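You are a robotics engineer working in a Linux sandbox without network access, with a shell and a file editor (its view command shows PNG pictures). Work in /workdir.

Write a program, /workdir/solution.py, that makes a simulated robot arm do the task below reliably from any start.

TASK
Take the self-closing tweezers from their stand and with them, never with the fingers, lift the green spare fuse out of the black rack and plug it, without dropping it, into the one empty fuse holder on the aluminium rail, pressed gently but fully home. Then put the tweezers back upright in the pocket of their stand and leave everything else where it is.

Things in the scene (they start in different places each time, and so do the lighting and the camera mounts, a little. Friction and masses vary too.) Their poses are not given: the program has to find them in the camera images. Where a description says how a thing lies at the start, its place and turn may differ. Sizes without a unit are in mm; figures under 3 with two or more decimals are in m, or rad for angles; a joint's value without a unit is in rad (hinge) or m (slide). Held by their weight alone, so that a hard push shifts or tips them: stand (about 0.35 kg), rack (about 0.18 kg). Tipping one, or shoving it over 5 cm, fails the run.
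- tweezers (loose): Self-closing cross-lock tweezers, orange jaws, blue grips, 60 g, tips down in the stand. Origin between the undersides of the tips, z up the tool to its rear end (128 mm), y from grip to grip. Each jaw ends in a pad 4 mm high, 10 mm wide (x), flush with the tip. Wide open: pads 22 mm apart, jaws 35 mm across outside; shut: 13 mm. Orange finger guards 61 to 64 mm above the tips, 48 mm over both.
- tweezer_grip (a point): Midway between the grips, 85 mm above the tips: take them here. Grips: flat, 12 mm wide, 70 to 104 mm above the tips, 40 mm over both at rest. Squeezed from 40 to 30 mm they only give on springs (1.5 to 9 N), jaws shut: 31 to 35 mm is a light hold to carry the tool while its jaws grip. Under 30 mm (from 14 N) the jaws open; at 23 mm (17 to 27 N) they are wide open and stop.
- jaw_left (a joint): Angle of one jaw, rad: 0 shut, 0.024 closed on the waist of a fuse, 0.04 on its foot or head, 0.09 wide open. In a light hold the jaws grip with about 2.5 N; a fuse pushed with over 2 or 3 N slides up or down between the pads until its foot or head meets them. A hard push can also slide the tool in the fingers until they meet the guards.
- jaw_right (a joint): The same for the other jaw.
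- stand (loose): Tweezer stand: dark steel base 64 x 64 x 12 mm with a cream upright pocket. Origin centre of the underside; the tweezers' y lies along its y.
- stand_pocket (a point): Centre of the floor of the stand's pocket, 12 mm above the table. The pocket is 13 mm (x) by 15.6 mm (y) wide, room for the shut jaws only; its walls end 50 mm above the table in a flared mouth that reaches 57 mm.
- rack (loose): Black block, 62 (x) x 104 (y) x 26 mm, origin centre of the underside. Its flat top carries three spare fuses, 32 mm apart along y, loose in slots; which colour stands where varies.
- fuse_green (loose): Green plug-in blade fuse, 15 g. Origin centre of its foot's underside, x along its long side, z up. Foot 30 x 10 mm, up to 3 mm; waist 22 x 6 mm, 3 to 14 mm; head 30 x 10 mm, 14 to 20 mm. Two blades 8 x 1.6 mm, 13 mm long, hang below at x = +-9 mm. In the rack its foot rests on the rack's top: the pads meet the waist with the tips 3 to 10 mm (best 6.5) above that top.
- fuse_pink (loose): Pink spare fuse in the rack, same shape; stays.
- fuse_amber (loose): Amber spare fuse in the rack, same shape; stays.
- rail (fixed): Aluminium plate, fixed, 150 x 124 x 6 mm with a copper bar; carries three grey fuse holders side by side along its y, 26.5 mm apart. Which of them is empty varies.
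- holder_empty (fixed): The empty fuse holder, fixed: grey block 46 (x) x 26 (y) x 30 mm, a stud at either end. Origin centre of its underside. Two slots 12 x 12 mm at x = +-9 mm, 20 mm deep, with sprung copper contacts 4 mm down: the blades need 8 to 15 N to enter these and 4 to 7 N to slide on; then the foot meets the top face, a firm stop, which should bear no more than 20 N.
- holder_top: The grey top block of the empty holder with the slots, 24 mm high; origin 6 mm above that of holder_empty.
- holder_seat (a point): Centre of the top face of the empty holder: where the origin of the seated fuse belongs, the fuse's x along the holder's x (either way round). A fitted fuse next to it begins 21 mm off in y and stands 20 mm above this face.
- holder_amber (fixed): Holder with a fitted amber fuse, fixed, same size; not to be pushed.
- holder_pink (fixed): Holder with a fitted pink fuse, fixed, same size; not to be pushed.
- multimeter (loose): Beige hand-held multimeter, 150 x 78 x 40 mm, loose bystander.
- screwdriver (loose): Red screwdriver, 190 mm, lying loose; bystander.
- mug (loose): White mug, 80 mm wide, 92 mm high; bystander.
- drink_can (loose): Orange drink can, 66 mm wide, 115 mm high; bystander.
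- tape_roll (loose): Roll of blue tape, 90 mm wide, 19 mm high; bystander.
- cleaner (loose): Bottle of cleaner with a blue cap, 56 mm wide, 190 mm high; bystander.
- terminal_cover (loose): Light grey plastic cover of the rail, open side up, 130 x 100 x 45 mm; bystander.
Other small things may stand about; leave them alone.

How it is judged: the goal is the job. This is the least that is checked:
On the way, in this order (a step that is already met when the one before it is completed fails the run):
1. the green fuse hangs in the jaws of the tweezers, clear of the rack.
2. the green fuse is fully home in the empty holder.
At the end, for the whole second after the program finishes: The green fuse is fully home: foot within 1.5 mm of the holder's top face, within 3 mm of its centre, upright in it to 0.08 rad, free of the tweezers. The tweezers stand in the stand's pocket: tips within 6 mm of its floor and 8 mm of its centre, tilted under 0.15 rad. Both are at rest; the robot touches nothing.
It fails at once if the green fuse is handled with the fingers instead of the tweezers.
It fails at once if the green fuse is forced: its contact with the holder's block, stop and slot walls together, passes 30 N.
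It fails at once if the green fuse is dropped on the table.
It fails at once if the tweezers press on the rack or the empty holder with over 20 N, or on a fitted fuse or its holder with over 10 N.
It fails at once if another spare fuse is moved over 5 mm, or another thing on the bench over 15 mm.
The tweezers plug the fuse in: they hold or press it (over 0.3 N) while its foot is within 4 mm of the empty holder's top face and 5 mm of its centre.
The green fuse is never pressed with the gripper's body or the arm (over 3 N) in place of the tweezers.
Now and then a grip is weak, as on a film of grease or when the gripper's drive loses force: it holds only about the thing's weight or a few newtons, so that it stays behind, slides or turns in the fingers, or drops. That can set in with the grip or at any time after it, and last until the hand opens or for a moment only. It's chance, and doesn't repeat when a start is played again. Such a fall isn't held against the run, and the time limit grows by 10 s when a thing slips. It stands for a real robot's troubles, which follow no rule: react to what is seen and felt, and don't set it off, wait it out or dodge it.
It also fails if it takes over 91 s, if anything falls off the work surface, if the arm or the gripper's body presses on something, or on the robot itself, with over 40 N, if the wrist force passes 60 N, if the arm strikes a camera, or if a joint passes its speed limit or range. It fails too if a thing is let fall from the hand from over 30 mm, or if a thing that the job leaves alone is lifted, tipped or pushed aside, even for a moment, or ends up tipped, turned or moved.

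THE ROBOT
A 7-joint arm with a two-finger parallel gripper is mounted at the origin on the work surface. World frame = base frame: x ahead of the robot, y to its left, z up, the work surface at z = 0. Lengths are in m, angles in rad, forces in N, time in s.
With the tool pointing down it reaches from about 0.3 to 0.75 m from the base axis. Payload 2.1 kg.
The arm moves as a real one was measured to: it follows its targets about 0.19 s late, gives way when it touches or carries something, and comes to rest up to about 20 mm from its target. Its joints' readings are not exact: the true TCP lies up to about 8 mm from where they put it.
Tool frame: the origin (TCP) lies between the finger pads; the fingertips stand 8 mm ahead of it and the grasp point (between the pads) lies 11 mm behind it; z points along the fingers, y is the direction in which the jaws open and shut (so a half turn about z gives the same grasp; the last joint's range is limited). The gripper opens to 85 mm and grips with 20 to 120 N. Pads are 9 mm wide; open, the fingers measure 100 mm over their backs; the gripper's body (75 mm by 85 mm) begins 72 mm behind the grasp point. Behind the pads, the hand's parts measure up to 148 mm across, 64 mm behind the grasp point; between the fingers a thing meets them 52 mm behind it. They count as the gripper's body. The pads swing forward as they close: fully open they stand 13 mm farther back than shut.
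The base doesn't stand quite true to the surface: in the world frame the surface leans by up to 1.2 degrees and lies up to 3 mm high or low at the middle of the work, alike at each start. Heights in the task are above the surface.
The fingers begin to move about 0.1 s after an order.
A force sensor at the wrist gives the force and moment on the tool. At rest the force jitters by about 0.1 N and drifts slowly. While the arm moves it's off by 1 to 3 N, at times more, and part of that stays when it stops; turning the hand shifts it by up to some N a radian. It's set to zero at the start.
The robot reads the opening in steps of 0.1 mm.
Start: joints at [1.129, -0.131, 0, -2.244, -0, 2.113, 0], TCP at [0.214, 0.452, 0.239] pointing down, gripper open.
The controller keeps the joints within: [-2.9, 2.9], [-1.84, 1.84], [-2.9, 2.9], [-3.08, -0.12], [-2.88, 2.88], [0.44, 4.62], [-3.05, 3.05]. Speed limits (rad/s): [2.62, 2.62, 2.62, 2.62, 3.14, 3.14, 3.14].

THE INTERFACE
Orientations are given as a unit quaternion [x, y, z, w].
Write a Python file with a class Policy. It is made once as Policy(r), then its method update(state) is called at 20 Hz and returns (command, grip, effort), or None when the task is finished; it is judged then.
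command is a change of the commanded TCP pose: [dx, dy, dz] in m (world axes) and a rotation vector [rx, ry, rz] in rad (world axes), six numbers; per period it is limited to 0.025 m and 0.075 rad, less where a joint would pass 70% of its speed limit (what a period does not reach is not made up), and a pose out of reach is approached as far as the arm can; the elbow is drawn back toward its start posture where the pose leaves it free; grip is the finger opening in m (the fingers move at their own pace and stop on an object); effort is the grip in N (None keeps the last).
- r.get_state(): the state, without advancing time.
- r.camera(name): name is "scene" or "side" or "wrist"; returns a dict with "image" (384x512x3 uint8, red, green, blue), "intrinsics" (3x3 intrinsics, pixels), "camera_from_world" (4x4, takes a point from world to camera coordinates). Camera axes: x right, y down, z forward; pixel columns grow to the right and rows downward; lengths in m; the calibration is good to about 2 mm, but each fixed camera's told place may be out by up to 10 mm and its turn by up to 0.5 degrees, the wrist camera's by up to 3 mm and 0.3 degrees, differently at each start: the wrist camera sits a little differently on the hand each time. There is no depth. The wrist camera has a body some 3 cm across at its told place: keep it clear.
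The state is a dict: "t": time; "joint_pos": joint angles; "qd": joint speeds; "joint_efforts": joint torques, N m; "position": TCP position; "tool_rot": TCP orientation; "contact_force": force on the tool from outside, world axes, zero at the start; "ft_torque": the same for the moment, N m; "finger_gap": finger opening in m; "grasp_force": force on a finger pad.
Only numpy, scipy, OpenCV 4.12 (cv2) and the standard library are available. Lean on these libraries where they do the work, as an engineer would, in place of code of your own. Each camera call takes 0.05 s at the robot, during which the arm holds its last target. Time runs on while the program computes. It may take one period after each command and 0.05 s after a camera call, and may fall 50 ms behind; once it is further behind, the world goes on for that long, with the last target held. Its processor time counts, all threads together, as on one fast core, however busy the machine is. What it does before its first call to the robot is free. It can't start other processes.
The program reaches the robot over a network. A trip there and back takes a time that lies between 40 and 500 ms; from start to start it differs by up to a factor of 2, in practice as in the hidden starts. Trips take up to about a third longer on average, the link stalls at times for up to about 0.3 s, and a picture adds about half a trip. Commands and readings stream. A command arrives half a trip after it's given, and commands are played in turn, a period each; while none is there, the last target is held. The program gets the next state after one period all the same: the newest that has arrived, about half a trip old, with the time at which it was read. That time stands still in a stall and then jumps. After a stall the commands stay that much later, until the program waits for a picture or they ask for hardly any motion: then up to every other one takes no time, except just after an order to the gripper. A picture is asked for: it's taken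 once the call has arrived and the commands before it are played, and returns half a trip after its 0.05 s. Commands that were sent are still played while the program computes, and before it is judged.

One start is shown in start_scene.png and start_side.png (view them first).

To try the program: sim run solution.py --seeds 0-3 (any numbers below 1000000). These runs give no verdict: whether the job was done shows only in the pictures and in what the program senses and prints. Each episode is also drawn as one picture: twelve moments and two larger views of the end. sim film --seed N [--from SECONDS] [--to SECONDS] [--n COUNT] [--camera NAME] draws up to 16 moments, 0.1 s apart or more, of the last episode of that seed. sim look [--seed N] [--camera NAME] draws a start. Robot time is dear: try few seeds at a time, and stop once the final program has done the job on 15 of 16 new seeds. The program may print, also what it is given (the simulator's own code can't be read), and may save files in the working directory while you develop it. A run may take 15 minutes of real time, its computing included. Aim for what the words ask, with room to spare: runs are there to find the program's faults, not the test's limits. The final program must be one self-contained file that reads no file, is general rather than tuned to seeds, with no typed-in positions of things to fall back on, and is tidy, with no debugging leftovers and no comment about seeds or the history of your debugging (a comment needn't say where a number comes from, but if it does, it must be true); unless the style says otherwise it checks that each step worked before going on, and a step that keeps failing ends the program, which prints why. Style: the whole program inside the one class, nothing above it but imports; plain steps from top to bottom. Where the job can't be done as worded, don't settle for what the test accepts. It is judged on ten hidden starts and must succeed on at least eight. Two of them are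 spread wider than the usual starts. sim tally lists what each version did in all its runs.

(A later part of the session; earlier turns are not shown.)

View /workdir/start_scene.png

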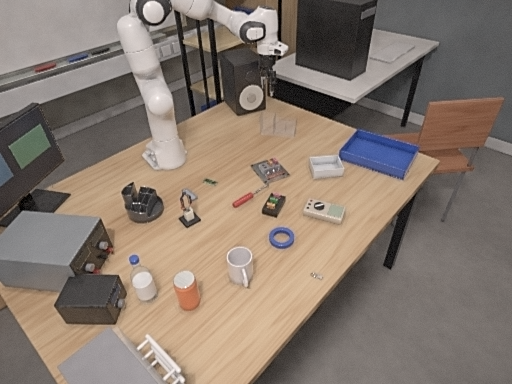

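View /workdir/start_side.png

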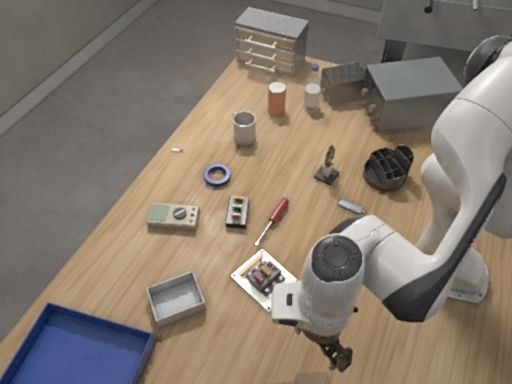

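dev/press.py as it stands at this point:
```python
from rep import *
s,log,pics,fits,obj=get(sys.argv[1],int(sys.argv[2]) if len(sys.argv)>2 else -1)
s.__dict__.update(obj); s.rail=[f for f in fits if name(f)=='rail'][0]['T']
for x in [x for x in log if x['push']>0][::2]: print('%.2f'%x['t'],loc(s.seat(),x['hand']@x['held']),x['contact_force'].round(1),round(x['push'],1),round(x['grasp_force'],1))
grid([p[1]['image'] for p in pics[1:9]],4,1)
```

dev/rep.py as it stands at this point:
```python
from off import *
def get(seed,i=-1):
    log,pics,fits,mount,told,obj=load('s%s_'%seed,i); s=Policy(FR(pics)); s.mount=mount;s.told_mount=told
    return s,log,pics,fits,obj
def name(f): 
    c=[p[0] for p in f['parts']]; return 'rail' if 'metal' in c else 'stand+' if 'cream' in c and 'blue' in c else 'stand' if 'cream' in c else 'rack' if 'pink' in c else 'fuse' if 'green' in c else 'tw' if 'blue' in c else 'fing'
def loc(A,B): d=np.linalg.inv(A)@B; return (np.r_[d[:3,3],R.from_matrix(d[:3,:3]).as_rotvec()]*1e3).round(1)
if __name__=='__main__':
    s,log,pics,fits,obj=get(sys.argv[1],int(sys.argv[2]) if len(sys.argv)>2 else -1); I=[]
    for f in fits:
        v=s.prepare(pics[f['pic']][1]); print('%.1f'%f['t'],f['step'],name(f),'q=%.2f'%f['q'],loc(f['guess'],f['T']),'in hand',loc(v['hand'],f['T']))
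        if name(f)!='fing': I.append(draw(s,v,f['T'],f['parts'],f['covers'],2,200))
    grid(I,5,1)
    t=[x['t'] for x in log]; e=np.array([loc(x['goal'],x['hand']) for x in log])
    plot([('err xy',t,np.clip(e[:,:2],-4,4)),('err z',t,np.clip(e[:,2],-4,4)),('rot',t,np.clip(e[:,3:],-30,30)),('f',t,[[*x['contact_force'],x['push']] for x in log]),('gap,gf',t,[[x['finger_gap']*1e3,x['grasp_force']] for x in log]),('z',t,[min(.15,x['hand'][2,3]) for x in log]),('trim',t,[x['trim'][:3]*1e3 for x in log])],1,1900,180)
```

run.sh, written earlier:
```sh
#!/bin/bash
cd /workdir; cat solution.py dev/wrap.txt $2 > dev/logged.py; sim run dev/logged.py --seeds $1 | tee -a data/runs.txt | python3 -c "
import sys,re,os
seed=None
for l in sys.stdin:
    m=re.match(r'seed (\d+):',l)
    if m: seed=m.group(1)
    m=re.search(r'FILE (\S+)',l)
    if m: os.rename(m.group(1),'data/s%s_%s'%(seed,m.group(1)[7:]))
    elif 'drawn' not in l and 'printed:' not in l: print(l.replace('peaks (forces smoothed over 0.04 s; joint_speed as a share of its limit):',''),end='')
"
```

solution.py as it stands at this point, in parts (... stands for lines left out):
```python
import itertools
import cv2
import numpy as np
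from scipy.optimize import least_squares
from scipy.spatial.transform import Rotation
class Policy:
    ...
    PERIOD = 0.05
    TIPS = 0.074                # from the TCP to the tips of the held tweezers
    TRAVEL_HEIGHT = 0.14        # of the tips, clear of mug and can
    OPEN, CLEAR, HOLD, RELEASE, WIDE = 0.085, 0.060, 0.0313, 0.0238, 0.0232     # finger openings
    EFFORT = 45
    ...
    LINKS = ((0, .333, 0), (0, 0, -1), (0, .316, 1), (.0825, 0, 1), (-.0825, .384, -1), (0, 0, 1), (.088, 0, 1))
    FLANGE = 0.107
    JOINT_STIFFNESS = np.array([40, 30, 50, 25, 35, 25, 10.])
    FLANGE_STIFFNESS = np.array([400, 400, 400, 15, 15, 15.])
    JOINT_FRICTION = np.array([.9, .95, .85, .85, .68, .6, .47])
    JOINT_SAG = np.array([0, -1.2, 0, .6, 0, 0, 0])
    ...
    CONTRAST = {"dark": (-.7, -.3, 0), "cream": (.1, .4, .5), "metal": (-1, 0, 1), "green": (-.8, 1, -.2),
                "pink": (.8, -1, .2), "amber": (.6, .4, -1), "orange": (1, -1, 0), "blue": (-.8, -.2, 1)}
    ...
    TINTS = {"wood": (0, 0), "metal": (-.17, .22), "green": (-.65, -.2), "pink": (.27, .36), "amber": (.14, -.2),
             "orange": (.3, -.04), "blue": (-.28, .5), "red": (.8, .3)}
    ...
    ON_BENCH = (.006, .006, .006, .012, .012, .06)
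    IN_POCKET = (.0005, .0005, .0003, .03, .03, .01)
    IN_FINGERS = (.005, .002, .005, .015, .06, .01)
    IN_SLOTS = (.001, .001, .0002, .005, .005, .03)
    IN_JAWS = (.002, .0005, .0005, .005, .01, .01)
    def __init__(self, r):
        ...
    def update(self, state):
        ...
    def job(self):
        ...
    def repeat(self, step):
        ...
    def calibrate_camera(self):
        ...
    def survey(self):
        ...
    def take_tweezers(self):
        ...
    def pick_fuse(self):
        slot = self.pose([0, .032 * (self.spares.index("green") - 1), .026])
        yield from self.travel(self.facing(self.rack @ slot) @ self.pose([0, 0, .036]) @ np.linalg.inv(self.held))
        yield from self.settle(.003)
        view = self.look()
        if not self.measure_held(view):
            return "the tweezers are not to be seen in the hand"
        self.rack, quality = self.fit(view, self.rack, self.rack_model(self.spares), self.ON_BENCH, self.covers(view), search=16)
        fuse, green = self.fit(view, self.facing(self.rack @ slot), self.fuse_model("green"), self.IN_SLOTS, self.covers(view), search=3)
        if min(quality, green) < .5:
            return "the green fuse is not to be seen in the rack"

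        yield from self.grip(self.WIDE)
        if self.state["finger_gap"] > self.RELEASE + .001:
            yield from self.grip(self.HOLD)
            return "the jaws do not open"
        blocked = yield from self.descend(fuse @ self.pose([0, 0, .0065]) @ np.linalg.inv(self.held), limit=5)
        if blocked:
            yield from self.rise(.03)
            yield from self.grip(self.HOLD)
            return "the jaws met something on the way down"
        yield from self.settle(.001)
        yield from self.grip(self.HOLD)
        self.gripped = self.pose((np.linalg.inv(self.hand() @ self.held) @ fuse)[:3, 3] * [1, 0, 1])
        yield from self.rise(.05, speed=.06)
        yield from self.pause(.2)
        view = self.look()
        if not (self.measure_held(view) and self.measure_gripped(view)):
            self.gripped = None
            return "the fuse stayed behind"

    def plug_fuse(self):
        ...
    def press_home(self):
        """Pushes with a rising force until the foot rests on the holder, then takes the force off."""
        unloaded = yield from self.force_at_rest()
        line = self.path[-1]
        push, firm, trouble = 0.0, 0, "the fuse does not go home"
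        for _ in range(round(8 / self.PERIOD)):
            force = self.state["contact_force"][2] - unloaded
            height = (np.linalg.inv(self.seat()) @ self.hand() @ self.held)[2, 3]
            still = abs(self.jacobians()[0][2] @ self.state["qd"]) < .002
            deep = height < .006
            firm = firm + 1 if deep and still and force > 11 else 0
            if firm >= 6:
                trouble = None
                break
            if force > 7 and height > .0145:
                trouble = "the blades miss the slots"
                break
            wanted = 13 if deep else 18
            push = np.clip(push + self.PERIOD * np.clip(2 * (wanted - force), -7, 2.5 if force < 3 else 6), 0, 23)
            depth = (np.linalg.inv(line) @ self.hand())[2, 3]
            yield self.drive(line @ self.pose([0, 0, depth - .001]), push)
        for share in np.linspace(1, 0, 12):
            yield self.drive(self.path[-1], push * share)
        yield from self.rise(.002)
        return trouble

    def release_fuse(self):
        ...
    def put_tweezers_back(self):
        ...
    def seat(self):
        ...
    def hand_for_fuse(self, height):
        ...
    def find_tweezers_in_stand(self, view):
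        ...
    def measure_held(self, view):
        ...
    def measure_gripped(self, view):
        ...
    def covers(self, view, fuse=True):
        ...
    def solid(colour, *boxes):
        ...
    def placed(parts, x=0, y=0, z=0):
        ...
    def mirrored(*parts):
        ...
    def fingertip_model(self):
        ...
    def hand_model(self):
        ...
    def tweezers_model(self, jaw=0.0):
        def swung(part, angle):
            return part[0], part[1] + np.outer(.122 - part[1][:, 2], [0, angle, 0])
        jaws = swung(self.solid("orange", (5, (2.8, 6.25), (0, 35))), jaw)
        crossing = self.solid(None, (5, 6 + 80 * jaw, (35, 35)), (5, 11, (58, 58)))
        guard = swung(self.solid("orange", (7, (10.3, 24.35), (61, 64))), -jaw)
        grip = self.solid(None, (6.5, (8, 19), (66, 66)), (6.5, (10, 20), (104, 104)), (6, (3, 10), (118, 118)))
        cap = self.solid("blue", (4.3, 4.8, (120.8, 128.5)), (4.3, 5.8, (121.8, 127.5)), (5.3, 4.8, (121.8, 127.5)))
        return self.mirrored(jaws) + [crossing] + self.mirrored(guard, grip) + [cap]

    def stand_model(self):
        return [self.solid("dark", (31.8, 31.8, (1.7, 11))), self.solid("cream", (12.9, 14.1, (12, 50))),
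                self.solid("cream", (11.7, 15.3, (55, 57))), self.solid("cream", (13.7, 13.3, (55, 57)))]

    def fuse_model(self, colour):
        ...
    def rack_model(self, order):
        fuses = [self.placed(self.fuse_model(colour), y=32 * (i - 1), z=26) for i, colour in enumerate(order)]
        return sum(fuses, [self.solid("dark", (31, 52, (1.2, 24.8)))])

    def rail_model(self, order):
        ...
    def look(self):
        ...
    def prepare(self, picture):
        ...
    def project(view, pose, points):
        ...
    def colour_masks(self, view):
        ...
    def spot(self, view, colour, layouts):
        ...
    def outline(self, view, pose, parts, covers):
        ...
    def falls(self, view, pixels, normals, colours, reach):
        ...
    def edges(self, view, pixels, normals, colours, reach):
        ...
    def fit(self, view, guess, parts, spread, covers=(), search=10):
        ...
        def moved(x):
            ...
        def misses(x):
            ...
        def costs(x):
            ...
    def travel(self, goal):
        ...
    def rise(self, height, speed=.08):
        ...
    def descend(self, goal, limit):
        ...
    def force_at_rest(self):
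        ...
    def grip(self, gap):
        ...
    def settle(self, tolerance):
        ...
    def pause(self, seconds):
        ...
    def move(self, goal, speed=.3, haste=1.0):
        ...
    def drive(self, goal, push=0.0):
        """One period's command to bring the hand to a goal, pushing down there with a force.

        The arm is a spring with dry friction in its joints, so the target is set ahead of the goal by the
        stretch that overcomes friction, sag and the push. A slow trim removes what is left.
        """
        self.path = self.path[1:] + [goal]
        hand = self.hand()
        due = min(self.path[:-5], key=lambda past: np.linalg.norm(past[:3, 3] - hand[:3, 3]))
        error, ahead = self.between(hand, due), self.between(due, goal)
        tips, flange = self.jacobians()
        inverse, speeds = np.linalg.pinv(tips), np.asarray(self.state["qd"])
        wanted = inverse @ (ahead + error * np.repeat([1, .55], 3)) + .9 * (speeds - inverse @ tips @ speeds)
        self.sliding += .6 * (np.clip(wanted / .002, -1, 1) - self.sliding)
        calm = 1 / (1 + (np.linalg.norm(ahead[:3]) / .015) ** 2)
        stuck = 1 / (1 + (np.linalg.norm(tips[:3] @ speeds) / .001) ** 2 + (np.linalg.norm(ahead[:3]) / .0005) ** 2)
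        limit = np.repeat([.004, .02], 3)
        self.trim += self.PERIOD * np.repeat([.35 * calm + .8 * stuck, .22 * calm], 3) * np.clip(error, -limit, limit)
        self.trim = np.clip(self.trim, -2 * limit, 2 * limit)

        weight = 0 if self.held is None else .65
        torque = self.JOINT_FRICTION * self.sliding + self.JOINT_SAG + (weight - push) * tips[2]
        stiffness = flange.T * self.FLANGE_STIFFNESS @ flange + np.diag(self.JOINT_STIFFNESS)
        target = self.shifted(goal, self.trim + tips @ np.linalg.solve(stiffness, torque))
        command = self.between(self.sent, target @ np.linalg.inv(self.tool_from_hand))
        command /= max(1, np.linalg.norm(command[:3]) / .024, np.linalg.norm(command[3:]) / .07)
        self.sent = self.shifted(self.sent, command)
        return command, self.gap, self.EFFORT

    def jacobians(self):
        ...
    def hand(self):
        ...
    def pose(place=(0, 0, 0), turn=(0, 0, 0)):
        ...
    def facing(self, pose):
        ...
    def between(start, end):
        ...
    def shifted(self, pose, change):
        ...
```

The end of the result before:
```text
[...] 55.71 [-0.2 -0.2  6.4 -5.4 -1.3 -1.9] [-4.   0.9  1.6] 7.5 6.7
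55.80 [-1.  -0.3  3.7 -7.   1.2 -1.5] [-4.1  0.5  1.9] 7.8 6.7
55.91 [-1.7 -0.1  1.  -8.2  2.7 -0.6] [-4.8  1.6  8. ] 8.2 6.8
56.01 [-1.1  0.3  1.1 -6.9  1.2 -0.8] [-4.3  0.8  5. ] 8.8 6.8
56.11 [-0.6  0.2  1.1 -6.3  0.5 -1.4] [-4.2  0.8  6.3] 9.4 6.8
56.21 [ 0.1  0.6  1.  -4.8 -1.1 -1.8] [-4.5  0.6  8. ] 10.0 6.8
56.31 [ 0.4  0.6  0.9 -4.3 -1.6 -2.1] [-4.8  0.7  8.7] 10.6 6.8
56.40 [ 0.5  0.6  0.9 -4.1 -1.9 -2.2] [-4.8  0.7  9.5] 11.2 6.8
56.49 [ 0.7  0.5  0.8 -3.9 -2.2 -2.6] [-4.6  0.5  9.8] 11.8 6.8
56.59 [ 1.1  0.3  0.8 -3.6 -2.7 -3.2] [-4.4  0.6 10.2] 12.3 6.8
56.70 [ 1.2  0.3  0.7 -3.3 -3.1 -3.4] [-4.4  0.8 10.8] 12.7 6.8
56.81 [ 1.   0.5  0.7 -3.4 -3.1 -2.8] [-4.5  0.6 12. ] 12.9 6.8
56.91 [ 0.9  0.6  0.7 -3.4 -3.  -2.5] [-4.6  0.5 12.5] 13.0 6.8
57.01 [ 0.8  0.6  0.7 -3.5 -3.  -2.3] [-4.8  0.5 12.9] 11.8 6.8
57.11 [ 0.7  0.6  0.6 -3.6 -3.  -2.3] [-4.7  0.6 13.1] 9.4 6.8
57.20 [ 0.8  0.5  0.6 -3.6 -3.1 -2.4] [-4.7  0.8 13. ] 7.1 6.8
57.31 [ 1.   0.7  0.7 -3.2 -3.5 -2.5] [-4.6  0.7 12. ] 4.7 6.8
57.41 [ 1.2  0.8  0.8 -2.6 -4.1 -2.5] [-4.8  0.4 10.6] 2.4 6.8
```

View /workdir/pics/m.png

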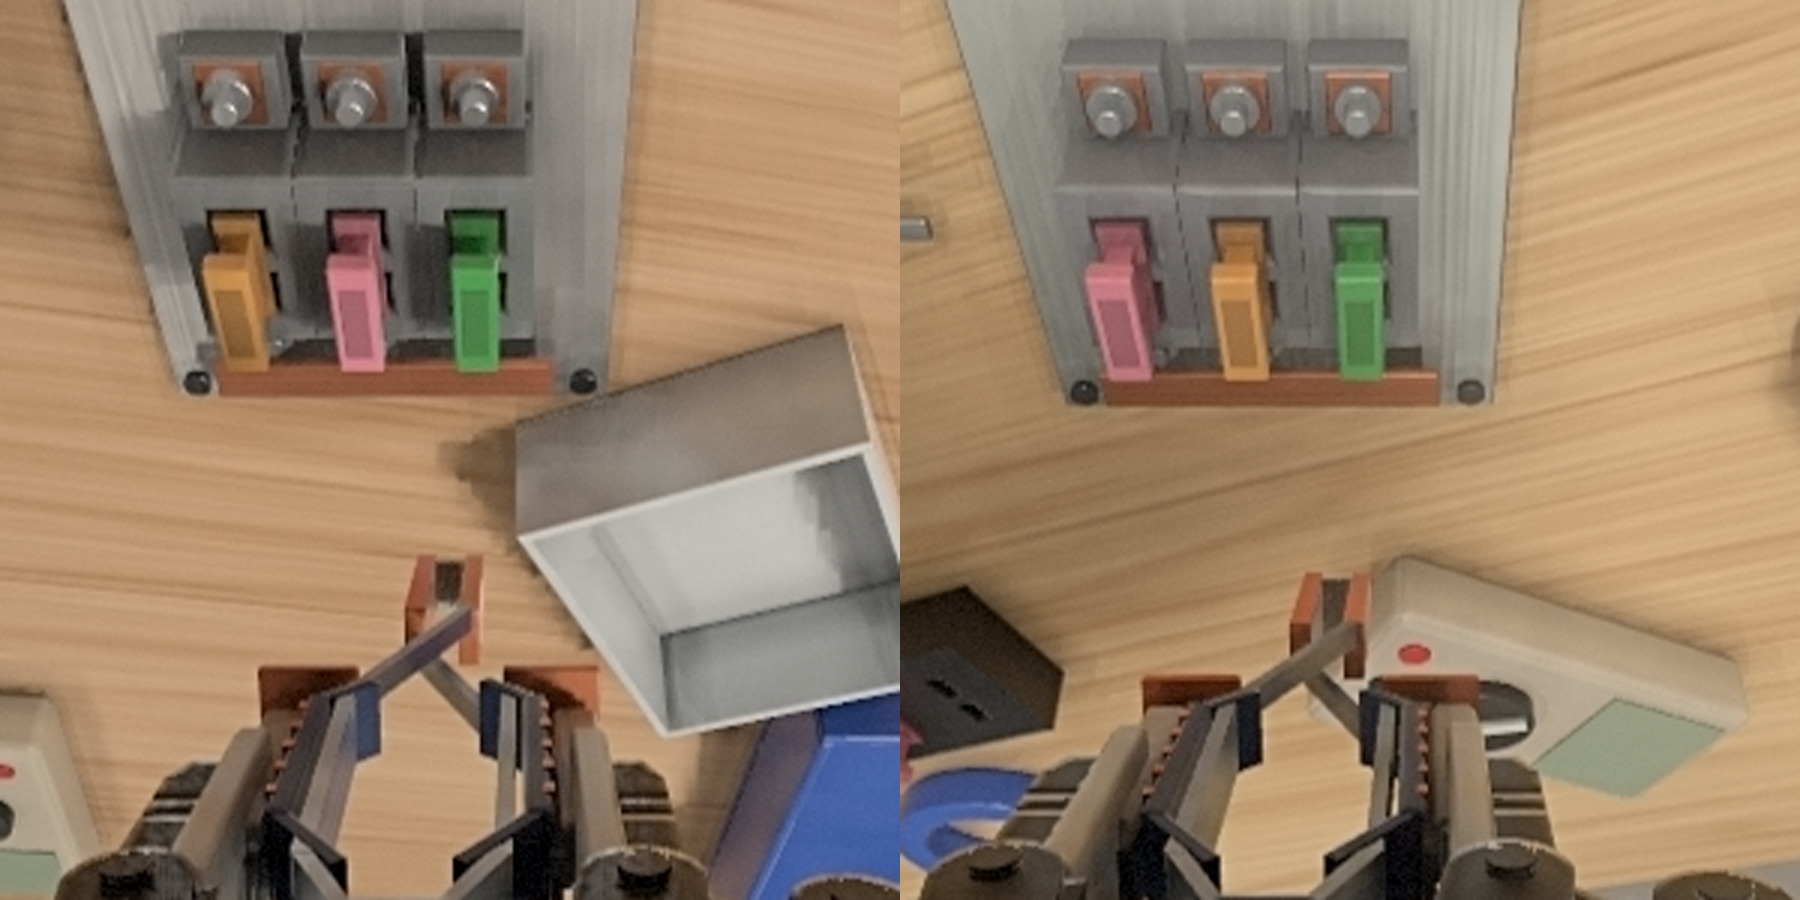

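```bash
cd /workdir; python3 - <<'E'
s=open('solution.py').read()
s=s.replace("(7, (10.3, 24.35), (61, 64))","(6.95, (10.2, 24.08), (61, 64))").replace("(4.3, 4.8, (120.8, 128.5)), (4.3, 5.8, (121.8, 127.5)), (5.3, 4.8, (121.8, 127.5))","(4.2, 4.7, (120.8, 128.5)), (4.2, 5.7, (121.8, 127.5)), (5.2, 4.7, (121.8, 127.5))")
s=s.replace("(31.8, 31.8, (1.7, 11))","(31.55, 31.55, (1.7, 11))").replace("(12.9, 14.1, (12, 50))","(12.8, 14, (12, 50))").replace("(11.7, 15.3, (55, 57))","(11.6, 15.2, (55, 57))").replace("(13.7, 13.3, (55, 57))","(13.6, 13.2, (55, 57))")
s=s.replace("(31, 52, (1.2, 24.8))","(31.2, 52.3, (1.2, 24.8))").replace("[0, 0, .0065]","[0, 0, .006]")
a=s.index("            deep = height < .006");b=s.index("        for share in np.linspace(1, 0, 12)")
s=s[:a]+'''            deep = height < .006
            firm = firm + 1 if deep and still and force > 11 else 0
            if firm >= 6:
                trouble = None
                break
            if force > 7 and height > .0145:
                trouble = "the blades miss the slots"
                break
            push += np.clip(.5 * (np.clip(force + .5, .1, 12 if deep else 17) - push), -.5, .4)
            depth = (np.linalg.inv(line) @ self.hand())[2, 3]
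            yield self.drive(line @ self.pose([0, 0, depth - .003]), push)
        self.path[-1] = self.shifted(self.path[-1], [0, 0, .003, 0, 0, 0])
'''+s[b:]
s=s.replace('''        limit = np.repeat([.004, .02], 3)
''','''        limit = np.repeat([.004, .02], 3)
        error[2] *= push == 0
''')
open('solution.py','w').write(s)
E
dev/run.sh 2-5; python3 dev/press.py 2; python3 dev/rep.py 3
```

View /workdir/pics/m.png

View /workdir/pics/p.png

```text
seed 2: ran (56.22 s, 0.38 s of it while the program computed)
   {'wrist_N': 12.74, 'joint_speed': 0.24}
    Done at 54.6 s.
seed 3: ran (49.78 s, 0.33 s of it while the program computed)
   {'wrist_N': 13.07, 'joint_speed': 0.24}
    Done at 48.2 s.
seed 4: ran (54.32 s, 0.46 s of it while the program computed)
   {'wrist_N': 12.73, 'joint_speed': 0.31}
    Done at 52.8 s.
seed 5: ran (53.07 s, 0.4 s of it while the program computed)
   {'wrist_N': 12.85, 'joint_speed': 0.24}
    Done at 51.5 s.
4 run
31.68 [-0.3  0.1 22.6  0.   0.9  0.8] [-1.5 -0.7 -0.6] 0.4 6.7
31.77 [-0.3 -0.  22.6 -0.2  0.7  0.9] [-1.4 -0.7 -1. ] 0.5 6.7
31.88 [-0.4  0.  22.7 -0.3  0.5  1.2] [-1.7 -0.6 -1.1] 0.5 6.7
31.98 [-0.5  0.  22.7 -0.5  0.3  1.4] [-1.6 -0.6 -1. ] 0.5 6.7
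32.08 [-0.5 -0.  22.6 -0.7  0.1  1.5] [-1.5 -0.5 -0.7] 0.6 6.7
32.17 [-0.7 -0.4 21.5 -0.4 -0.4  1.5] [-1.6 -0.2 -1.1] 0.5 6.7
32.27 [-1.1 -1.  20.3 -0.8 -0.2  1.4] [-1.3 -0.6 -0.8] 0.7 6.7
32.38 [-1.3 -1.4 19.6 -1.1 -0.2  1.4] [-1.4 -0.5 -0.8] 0.7 6.7
32.48 [-1.3 -1.5 19.5 -1.  -0.4  1.3] [-1.8 -0.8 -0.8] 0.7 6.7
32.58 [-1.1 -1.4 19.2 -0.8 -0.8  1.3] [-1.8 -0.8 -0.5] 0.8 6.7
32.68 [-0.9 -1.3 18.5 -0.7 -1.   1.2] [-1.7 -0.9 -0.7] 0.8 6.7
32.77 [-0.9 -1.3 17.8 -0.9 -0.9  1.1] [-1.6 -0.7 -0.7] 0.8 6.7
32.88 [-0.9 -1.3 17.1 -1.1 -0.8  1.1] [-1.8 -0.6 -0.8] 0.7 6.7
32.96 [-0.8 -1.3 16.6 -1.2 -0.7  1. ] [-1.8 -0.6 -0.8] 0.7 6.7
33.06 [-0.8 -1.2 16.1 -1.  -0.7  0.8] [-1.6 -0.8 -0.5] 0.9 6.7
33.17 [-0.6 -1.1 15.4 -0.9 -0.7  0.8] [-1.7 -0.8 -0.8] 0.7 6.7
33.28 [-0.5 -1.  14.7 -0.8 -0.9  0.8] [-1.7 -0.7 -0.9] 0.6 6.7
33.38 [-0.5 -0.9 14.2 -0.7 -0.8  0.8] [-1.8 -0.7 -0.7] 0.7 6.7
33.48 [-0.5 -0.5 13.6  0.  -0.8  0.8] [-1.6 -0.6 -0.6] 0.8 6.7
33.57 [-0.4 -0.3 13.3  0.4 -1.1  0.9] [-1.9 -0.5 -0.4] 0.9 6.7
33.67 [-0.2 -0.2 13.2  0.7 -1.5  0.9] [-1.8 -0.8 -0.1] 1.3 6.7
33.77 [-0.1 -0.2 13.2  0.8 -1.7  0.8] [-1.8 -0.8  0.6] 1.7 6.7
33.88 [ 0.1 -0.1 13.1  1.2 -1.8  0.7] [-1.9 -0.8  0.6] 2.0 6.7
33.98 [ 0.1 -0.2 12.9  1.3 -1.5  0.6] [-1.3 -1.2  0.5] 1.9 6.7
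34.08 [-0.  -0.5 12.3  1.2 -1.1  0.6] [-1.1 -0.7  0.9] 2.2 6.7
34.17 [-0.4 -0.7 11.5  0.8 -0.6  0.7] [-1.4 -0.7  0.5] 2.1 6.7
34.26 [-0.7 -0.8 10.8  0.7 -0.5  1. ] [-1.  -0.7  0.4] 2.0 6.7
34.38 [-0.9 -0.8 10.2  0.5 -0.7  1.4] [-1.5 -0.5  0.7] 2.1 6.7
34.47 [-0.7 -0.8  9.7  0.3 -1.   1.4] [-1.2 -0.6  0.3] 1.9 6.7
34.58 [-0.6 -0.7  9.   0.4 -1.1  1.3] [-1.6 -0.3  0.5] 1.9 6.7
34.67 [-0.4 -0.4  8.8  1.  -1.7  1.3] [-1.7 -0.5  1.2] 2.5 6.7
34.76 [-0.4 -0.4  8.8  1.1 -1.7  1.3] [-1.8 -0.4  1. ] 2.5 6.7
34.88 [-0.3 -0.4  8.8  1.2 -1.8  1.3] [-1.8 -0.6  1.2] 2.5 6.7
34.98 [-0.3 -0.3  8.7  1.6 -1.8  1. ] [-1.8 -0.5  1.6] 2.9 6.7
35.07 [-0.1 -0.3  8.6  1.9 -1.8  0.3] [-1.9 -0.7  2. ] 3.3 6.7
35.18 [ 0.1 -0.4  8.6  2.2 -1.8 -0.4] [-1.8 -0.5  1.8] 3.3 6.7
35.27 [ 0.1 -0.4  8.6  2.3 -1.7 -0.5] [-1.7 -0.6  2.2] 3.5 6.7
35.36 [ 0.1 -0.4  8.6  2.2 -1.7 -0.5] [-1.8 -0.5  2.7] 3.9 6.7
35.48 [-0.  -0.3  8.4  2.2 -1.6  0.1] [-1.8 -0.7  2.7] 4.2 6.7
35.58 [-0.2 -0.2  8.1  1.9 -1.3  0.4] [-1.8 -0.8  2. ] 3.8 6.7
35.67 [-0.7 -0.6  6.9  0.4 -0.1  0.6] [-1.1 -0.1  0.7] 2.8 6.7
35.77 [-1.2 -0.8  4.5 -1.1  1.3  0.9] [-0.8 -0.5  0.8] 2.3 6.7
35.88 [-1.5 -0.8  2.3 -2.   2.2  1.2] [-1.1 -0.1  0. ] 1.9 6.7
35.98 [-1.2 -0.5  1.4 -1.4  1.7  1.3] [-1.4 -0.5  0.8] 1.9 6.7
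36.08 [-0.9 -0.4  1.5 -0.8  1.1  1.4] [-1.6 -0.4  0.3] 2.0 6.7
36.17 [-0.2 -0.3  1.4 -0.   0.1  1.6] [-1.9 -0.   1. ] 2.2 6.7
36.27 [ 0.5 -0.3  1.4  0.9 -1.   1.6] [-2.1 -0.2  1.7] 2.8 6.7
36.38 [ 0.8 -0.2  1.4  1.2 -1.5  1.7] [-2.1 -0.5  1.7] 3.1 6.7
36.48 [ 0.7 -0.1  1.3  1.4 -1.6  1.9] [-2.  -0.9  2.7] 3.7 6.7
36.58 [ 0.5  0.1  1.3  1.5 -1.7  2.3] [-2.  -0.9  3.4] 4.5 6.8
36.67 [ 0.5  0.1  1.2  1.5 -1.7  2.5] [-2.  -1.2  4.1] 5.2 6.8
36.77 [ 0.5  0.1  1.2  1.4 -2.   2.5] [-2.  -1.1  4.4] 5.7 6.8
36.87 [ 0.4  0.1  1.1  1.3 -2.   2.7] [-1.8 -1.1  5. ] 6.3 6.8
36.98 [ 0.4  0.   1.1  1.2 -2.   2.7] [-1.9 -1.   6. ] 7.1 6.8
37.08 [ 0.4  0.   1.1  1.2 -2.   2.7] [-1.8 -1.   6.5] 7.7 6.8
37.17 [ 0.3  0.   1.   1.4 -1.8  2.5] [-1.8 -1.1  7. ] 8.3 6.8
37.27 [ 0.2  0.   0.9  1.7 -1.3  1.7] [-1.6 -0.8  7.9] 8.9 6.8
37.38 [ 0.3 -0.   0.9  2.  -1.1  1. ] [-1.9 -0.6  8.6] 9.7 6.8
37.48 [ 0.3 -0.   0.8  2.1 -1.1  0.8] [-1.7 -0.8  9.3] 10.4 6.8
37.57 [ 0.3 -0.1  0.8  2.  -1.1  0.8] [-1.8 -0.9  9.8] 11.0 6.8
37.59 [ 0.3 -0.1  0.8  2.  -1.1  0.8] [-1.7 -0.9 10. ] 11.4 6.8
37.59 [ 0.3 -0.1  0.8  2.  -1.1  0.8] [-1.7 -0.9 10. ] 11.5 6.8
37.88 [ 0.2 -0.1  0.7  2.1 -1.1  0.9] [-1.7 -1.  11.8] 11.9 6.8
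37.97 [ 0.2 -0.1  0.7  2.1 -1.2  0.8] [-1.6 -0.8 11.9] 12.0 6.8
38.07 [ 0.3 -0.2  0.6  2.1 -1.2  0.8] [-1.6 -1.1 12.3] 12.0 6.8
38.17 [ 0.3 -0.2  0.6  2.1 -1.3  0.8] [-1.7 -1.  12.5] 9.8 6.8
38.28 [ 0.2 -0.1  0.6  2.3 -1.4  0.8] [-1.8 -1.2 12.8] 7.6 6.8
38.38 [ 0.2 -0.   0.6  2.3 -1.4  0.9] [-1.6 -1.  12.9] 5.4 6.8
38.46 [ 0.2 -0.   0.6  2.4 -1.5  1. ] [-1.6 -1.1 11.6] 3.3 6.8
38.56 [ 0.3  0.1  0.8  2.6 -1.7  1. ] [-1.7 -0.8  9.4] 1.1 6.8
0.0 start fing q=1.00 [ 0.2  0.4  1.3 -0.3  0.   0.4] in hand [ 0.2  0.4 81.6 -0.3  0.   0.4]
7.2 take_tweezers stand+ q=0.93 [ -2.7   3.8  -3.  -15.2  -0.3   4.1] in hand [ -2.6   3.1 -77.  -14.9   1.1   7.7]
7.2 take_tweezers stand+ q=0.48 [-4.  -2.5 -3.1 -3.4  0.6  8.8] in hand [   -2.5     3.2   -77.1    -3.1     4.6 -1558.4]
7.2 take_tweezers tw q=0.89 [ 0.1  0.   0.   0.2 -1.1 -6.3] in hand [ -2.5   3.3 -65.  -14.7   0.    1.4]
13.0 take_tweezers tw q=0.85 [ 1.6 -0.4 -1.3  1.6  3.3  2.5] in hand [ 0.2 -0.2 -3.   2.1  7.4  5.2]
17.0 pick_fuse tw q=0.91 [-0.4 -0.1  0.2 -0.2  2.5 -2.1] in hand [-0.2 -0.2 -2.8  1.9  9.9  3.2]
17.0 pick_fuse rack q=0.87 [ 3.8 -3.  -2.2  5.7  2.3  6.7] in hand [   -3.2   -29.1   -64.8    -5.3    -7.9 -3130.4]
17.0 pick_fuse fuse q=0.72 [ 0.   0.2 -0.  -1.  -0.2  9.2] in hand [ -3.4   3.2 -39.   -6.    3.2  20.4]
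22.6 pick_fuse tw q=0.90 [ 0.2  0.1  0.4  0.8 -1.9  3.8] in hand [-0.1 -0.1 -2.4  2.7  8.   7. ]
22.6 pick_fuse fuse q=0.80 [ 0.2  0.2 -0.  -0.8  0.1 -1.9] in hand [ 0.7  0.1 -9.1  2.   8.1  5.1]
26.9 plug_fuse tw q=0.85 [-0.2  0.2  0.3  1.9  0.   5.3] in hand [-0.3  0.1 -2.   4.6  8.1 12.2]
26.9 plug_fuse fuse q=0.86 [ 0.  -0.1  0.   0.2  0.1  1.1] in hand [ 0.5  0.3 -8.7  4.   8.3 11.5]
26.9 plug_fuse rail q=0.87 [-2.   5.8  1.6 -5.9  3.5 10.4] in hand [ -1.   31.1 -65.5  -8.5  10.   12.7]
37.2 release_fuse tw q=0.84 [-0.3 -0.3 -0.3 -3.2  3.2 -2.6] in hand [-0.6 -0.2 -2.3  1.4 11.3  9.6]
37.2 release_fuse rail q=0.80 [ 0.  -0.4  0.4 -1.3  0.1 -1. ] in hand [ -1.4  28.4 -81.3   5.7  11.6  10.5]
37.2 release_fuse fuse q=0.65 [ 0.   0.1 -0.  -1.8 -0.   8.3] in hand [ -0.7   1.8 -45.5   4.   11.6  18.8]
42.2 put_tweezers_back tw q=0.89 [ 0.1  0.1 -0.3  1.3  0.8  0.5] in hand [-0.5 -0.1 -2.6  2.7 12.1 10.2]
42.2 put_tweezers_back stand q=0.92 [ 0.4  0.4 -0.1  0.  -3.   5.4] in hand [  0.    1.5 -72.    5.7   6.4  17.6]
48.2 put_tweezers_back stand+ q=0.83 [ 0.  -0.1 -1.6 14.4 -0.1 -2.5] in hand [ -6.4   0.5 -92.2  14.6  18.7   7.7]
48.2 put_tweezers_back stand+ q=0.57 [ 2.7  0.5 -5.5 -9.6  2.9 -4.3] in hand [   -5.9    -2.1   -96.1   -19.9    24.6 -1564.6]
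48.2 put_tweezers_back tw q=0.87 [ 0.  -0.4 -0.  -2.2 -0.2 -2.5] in hand [ -6.2  -0.  -80.3  12.3  18.6   5.3]
```

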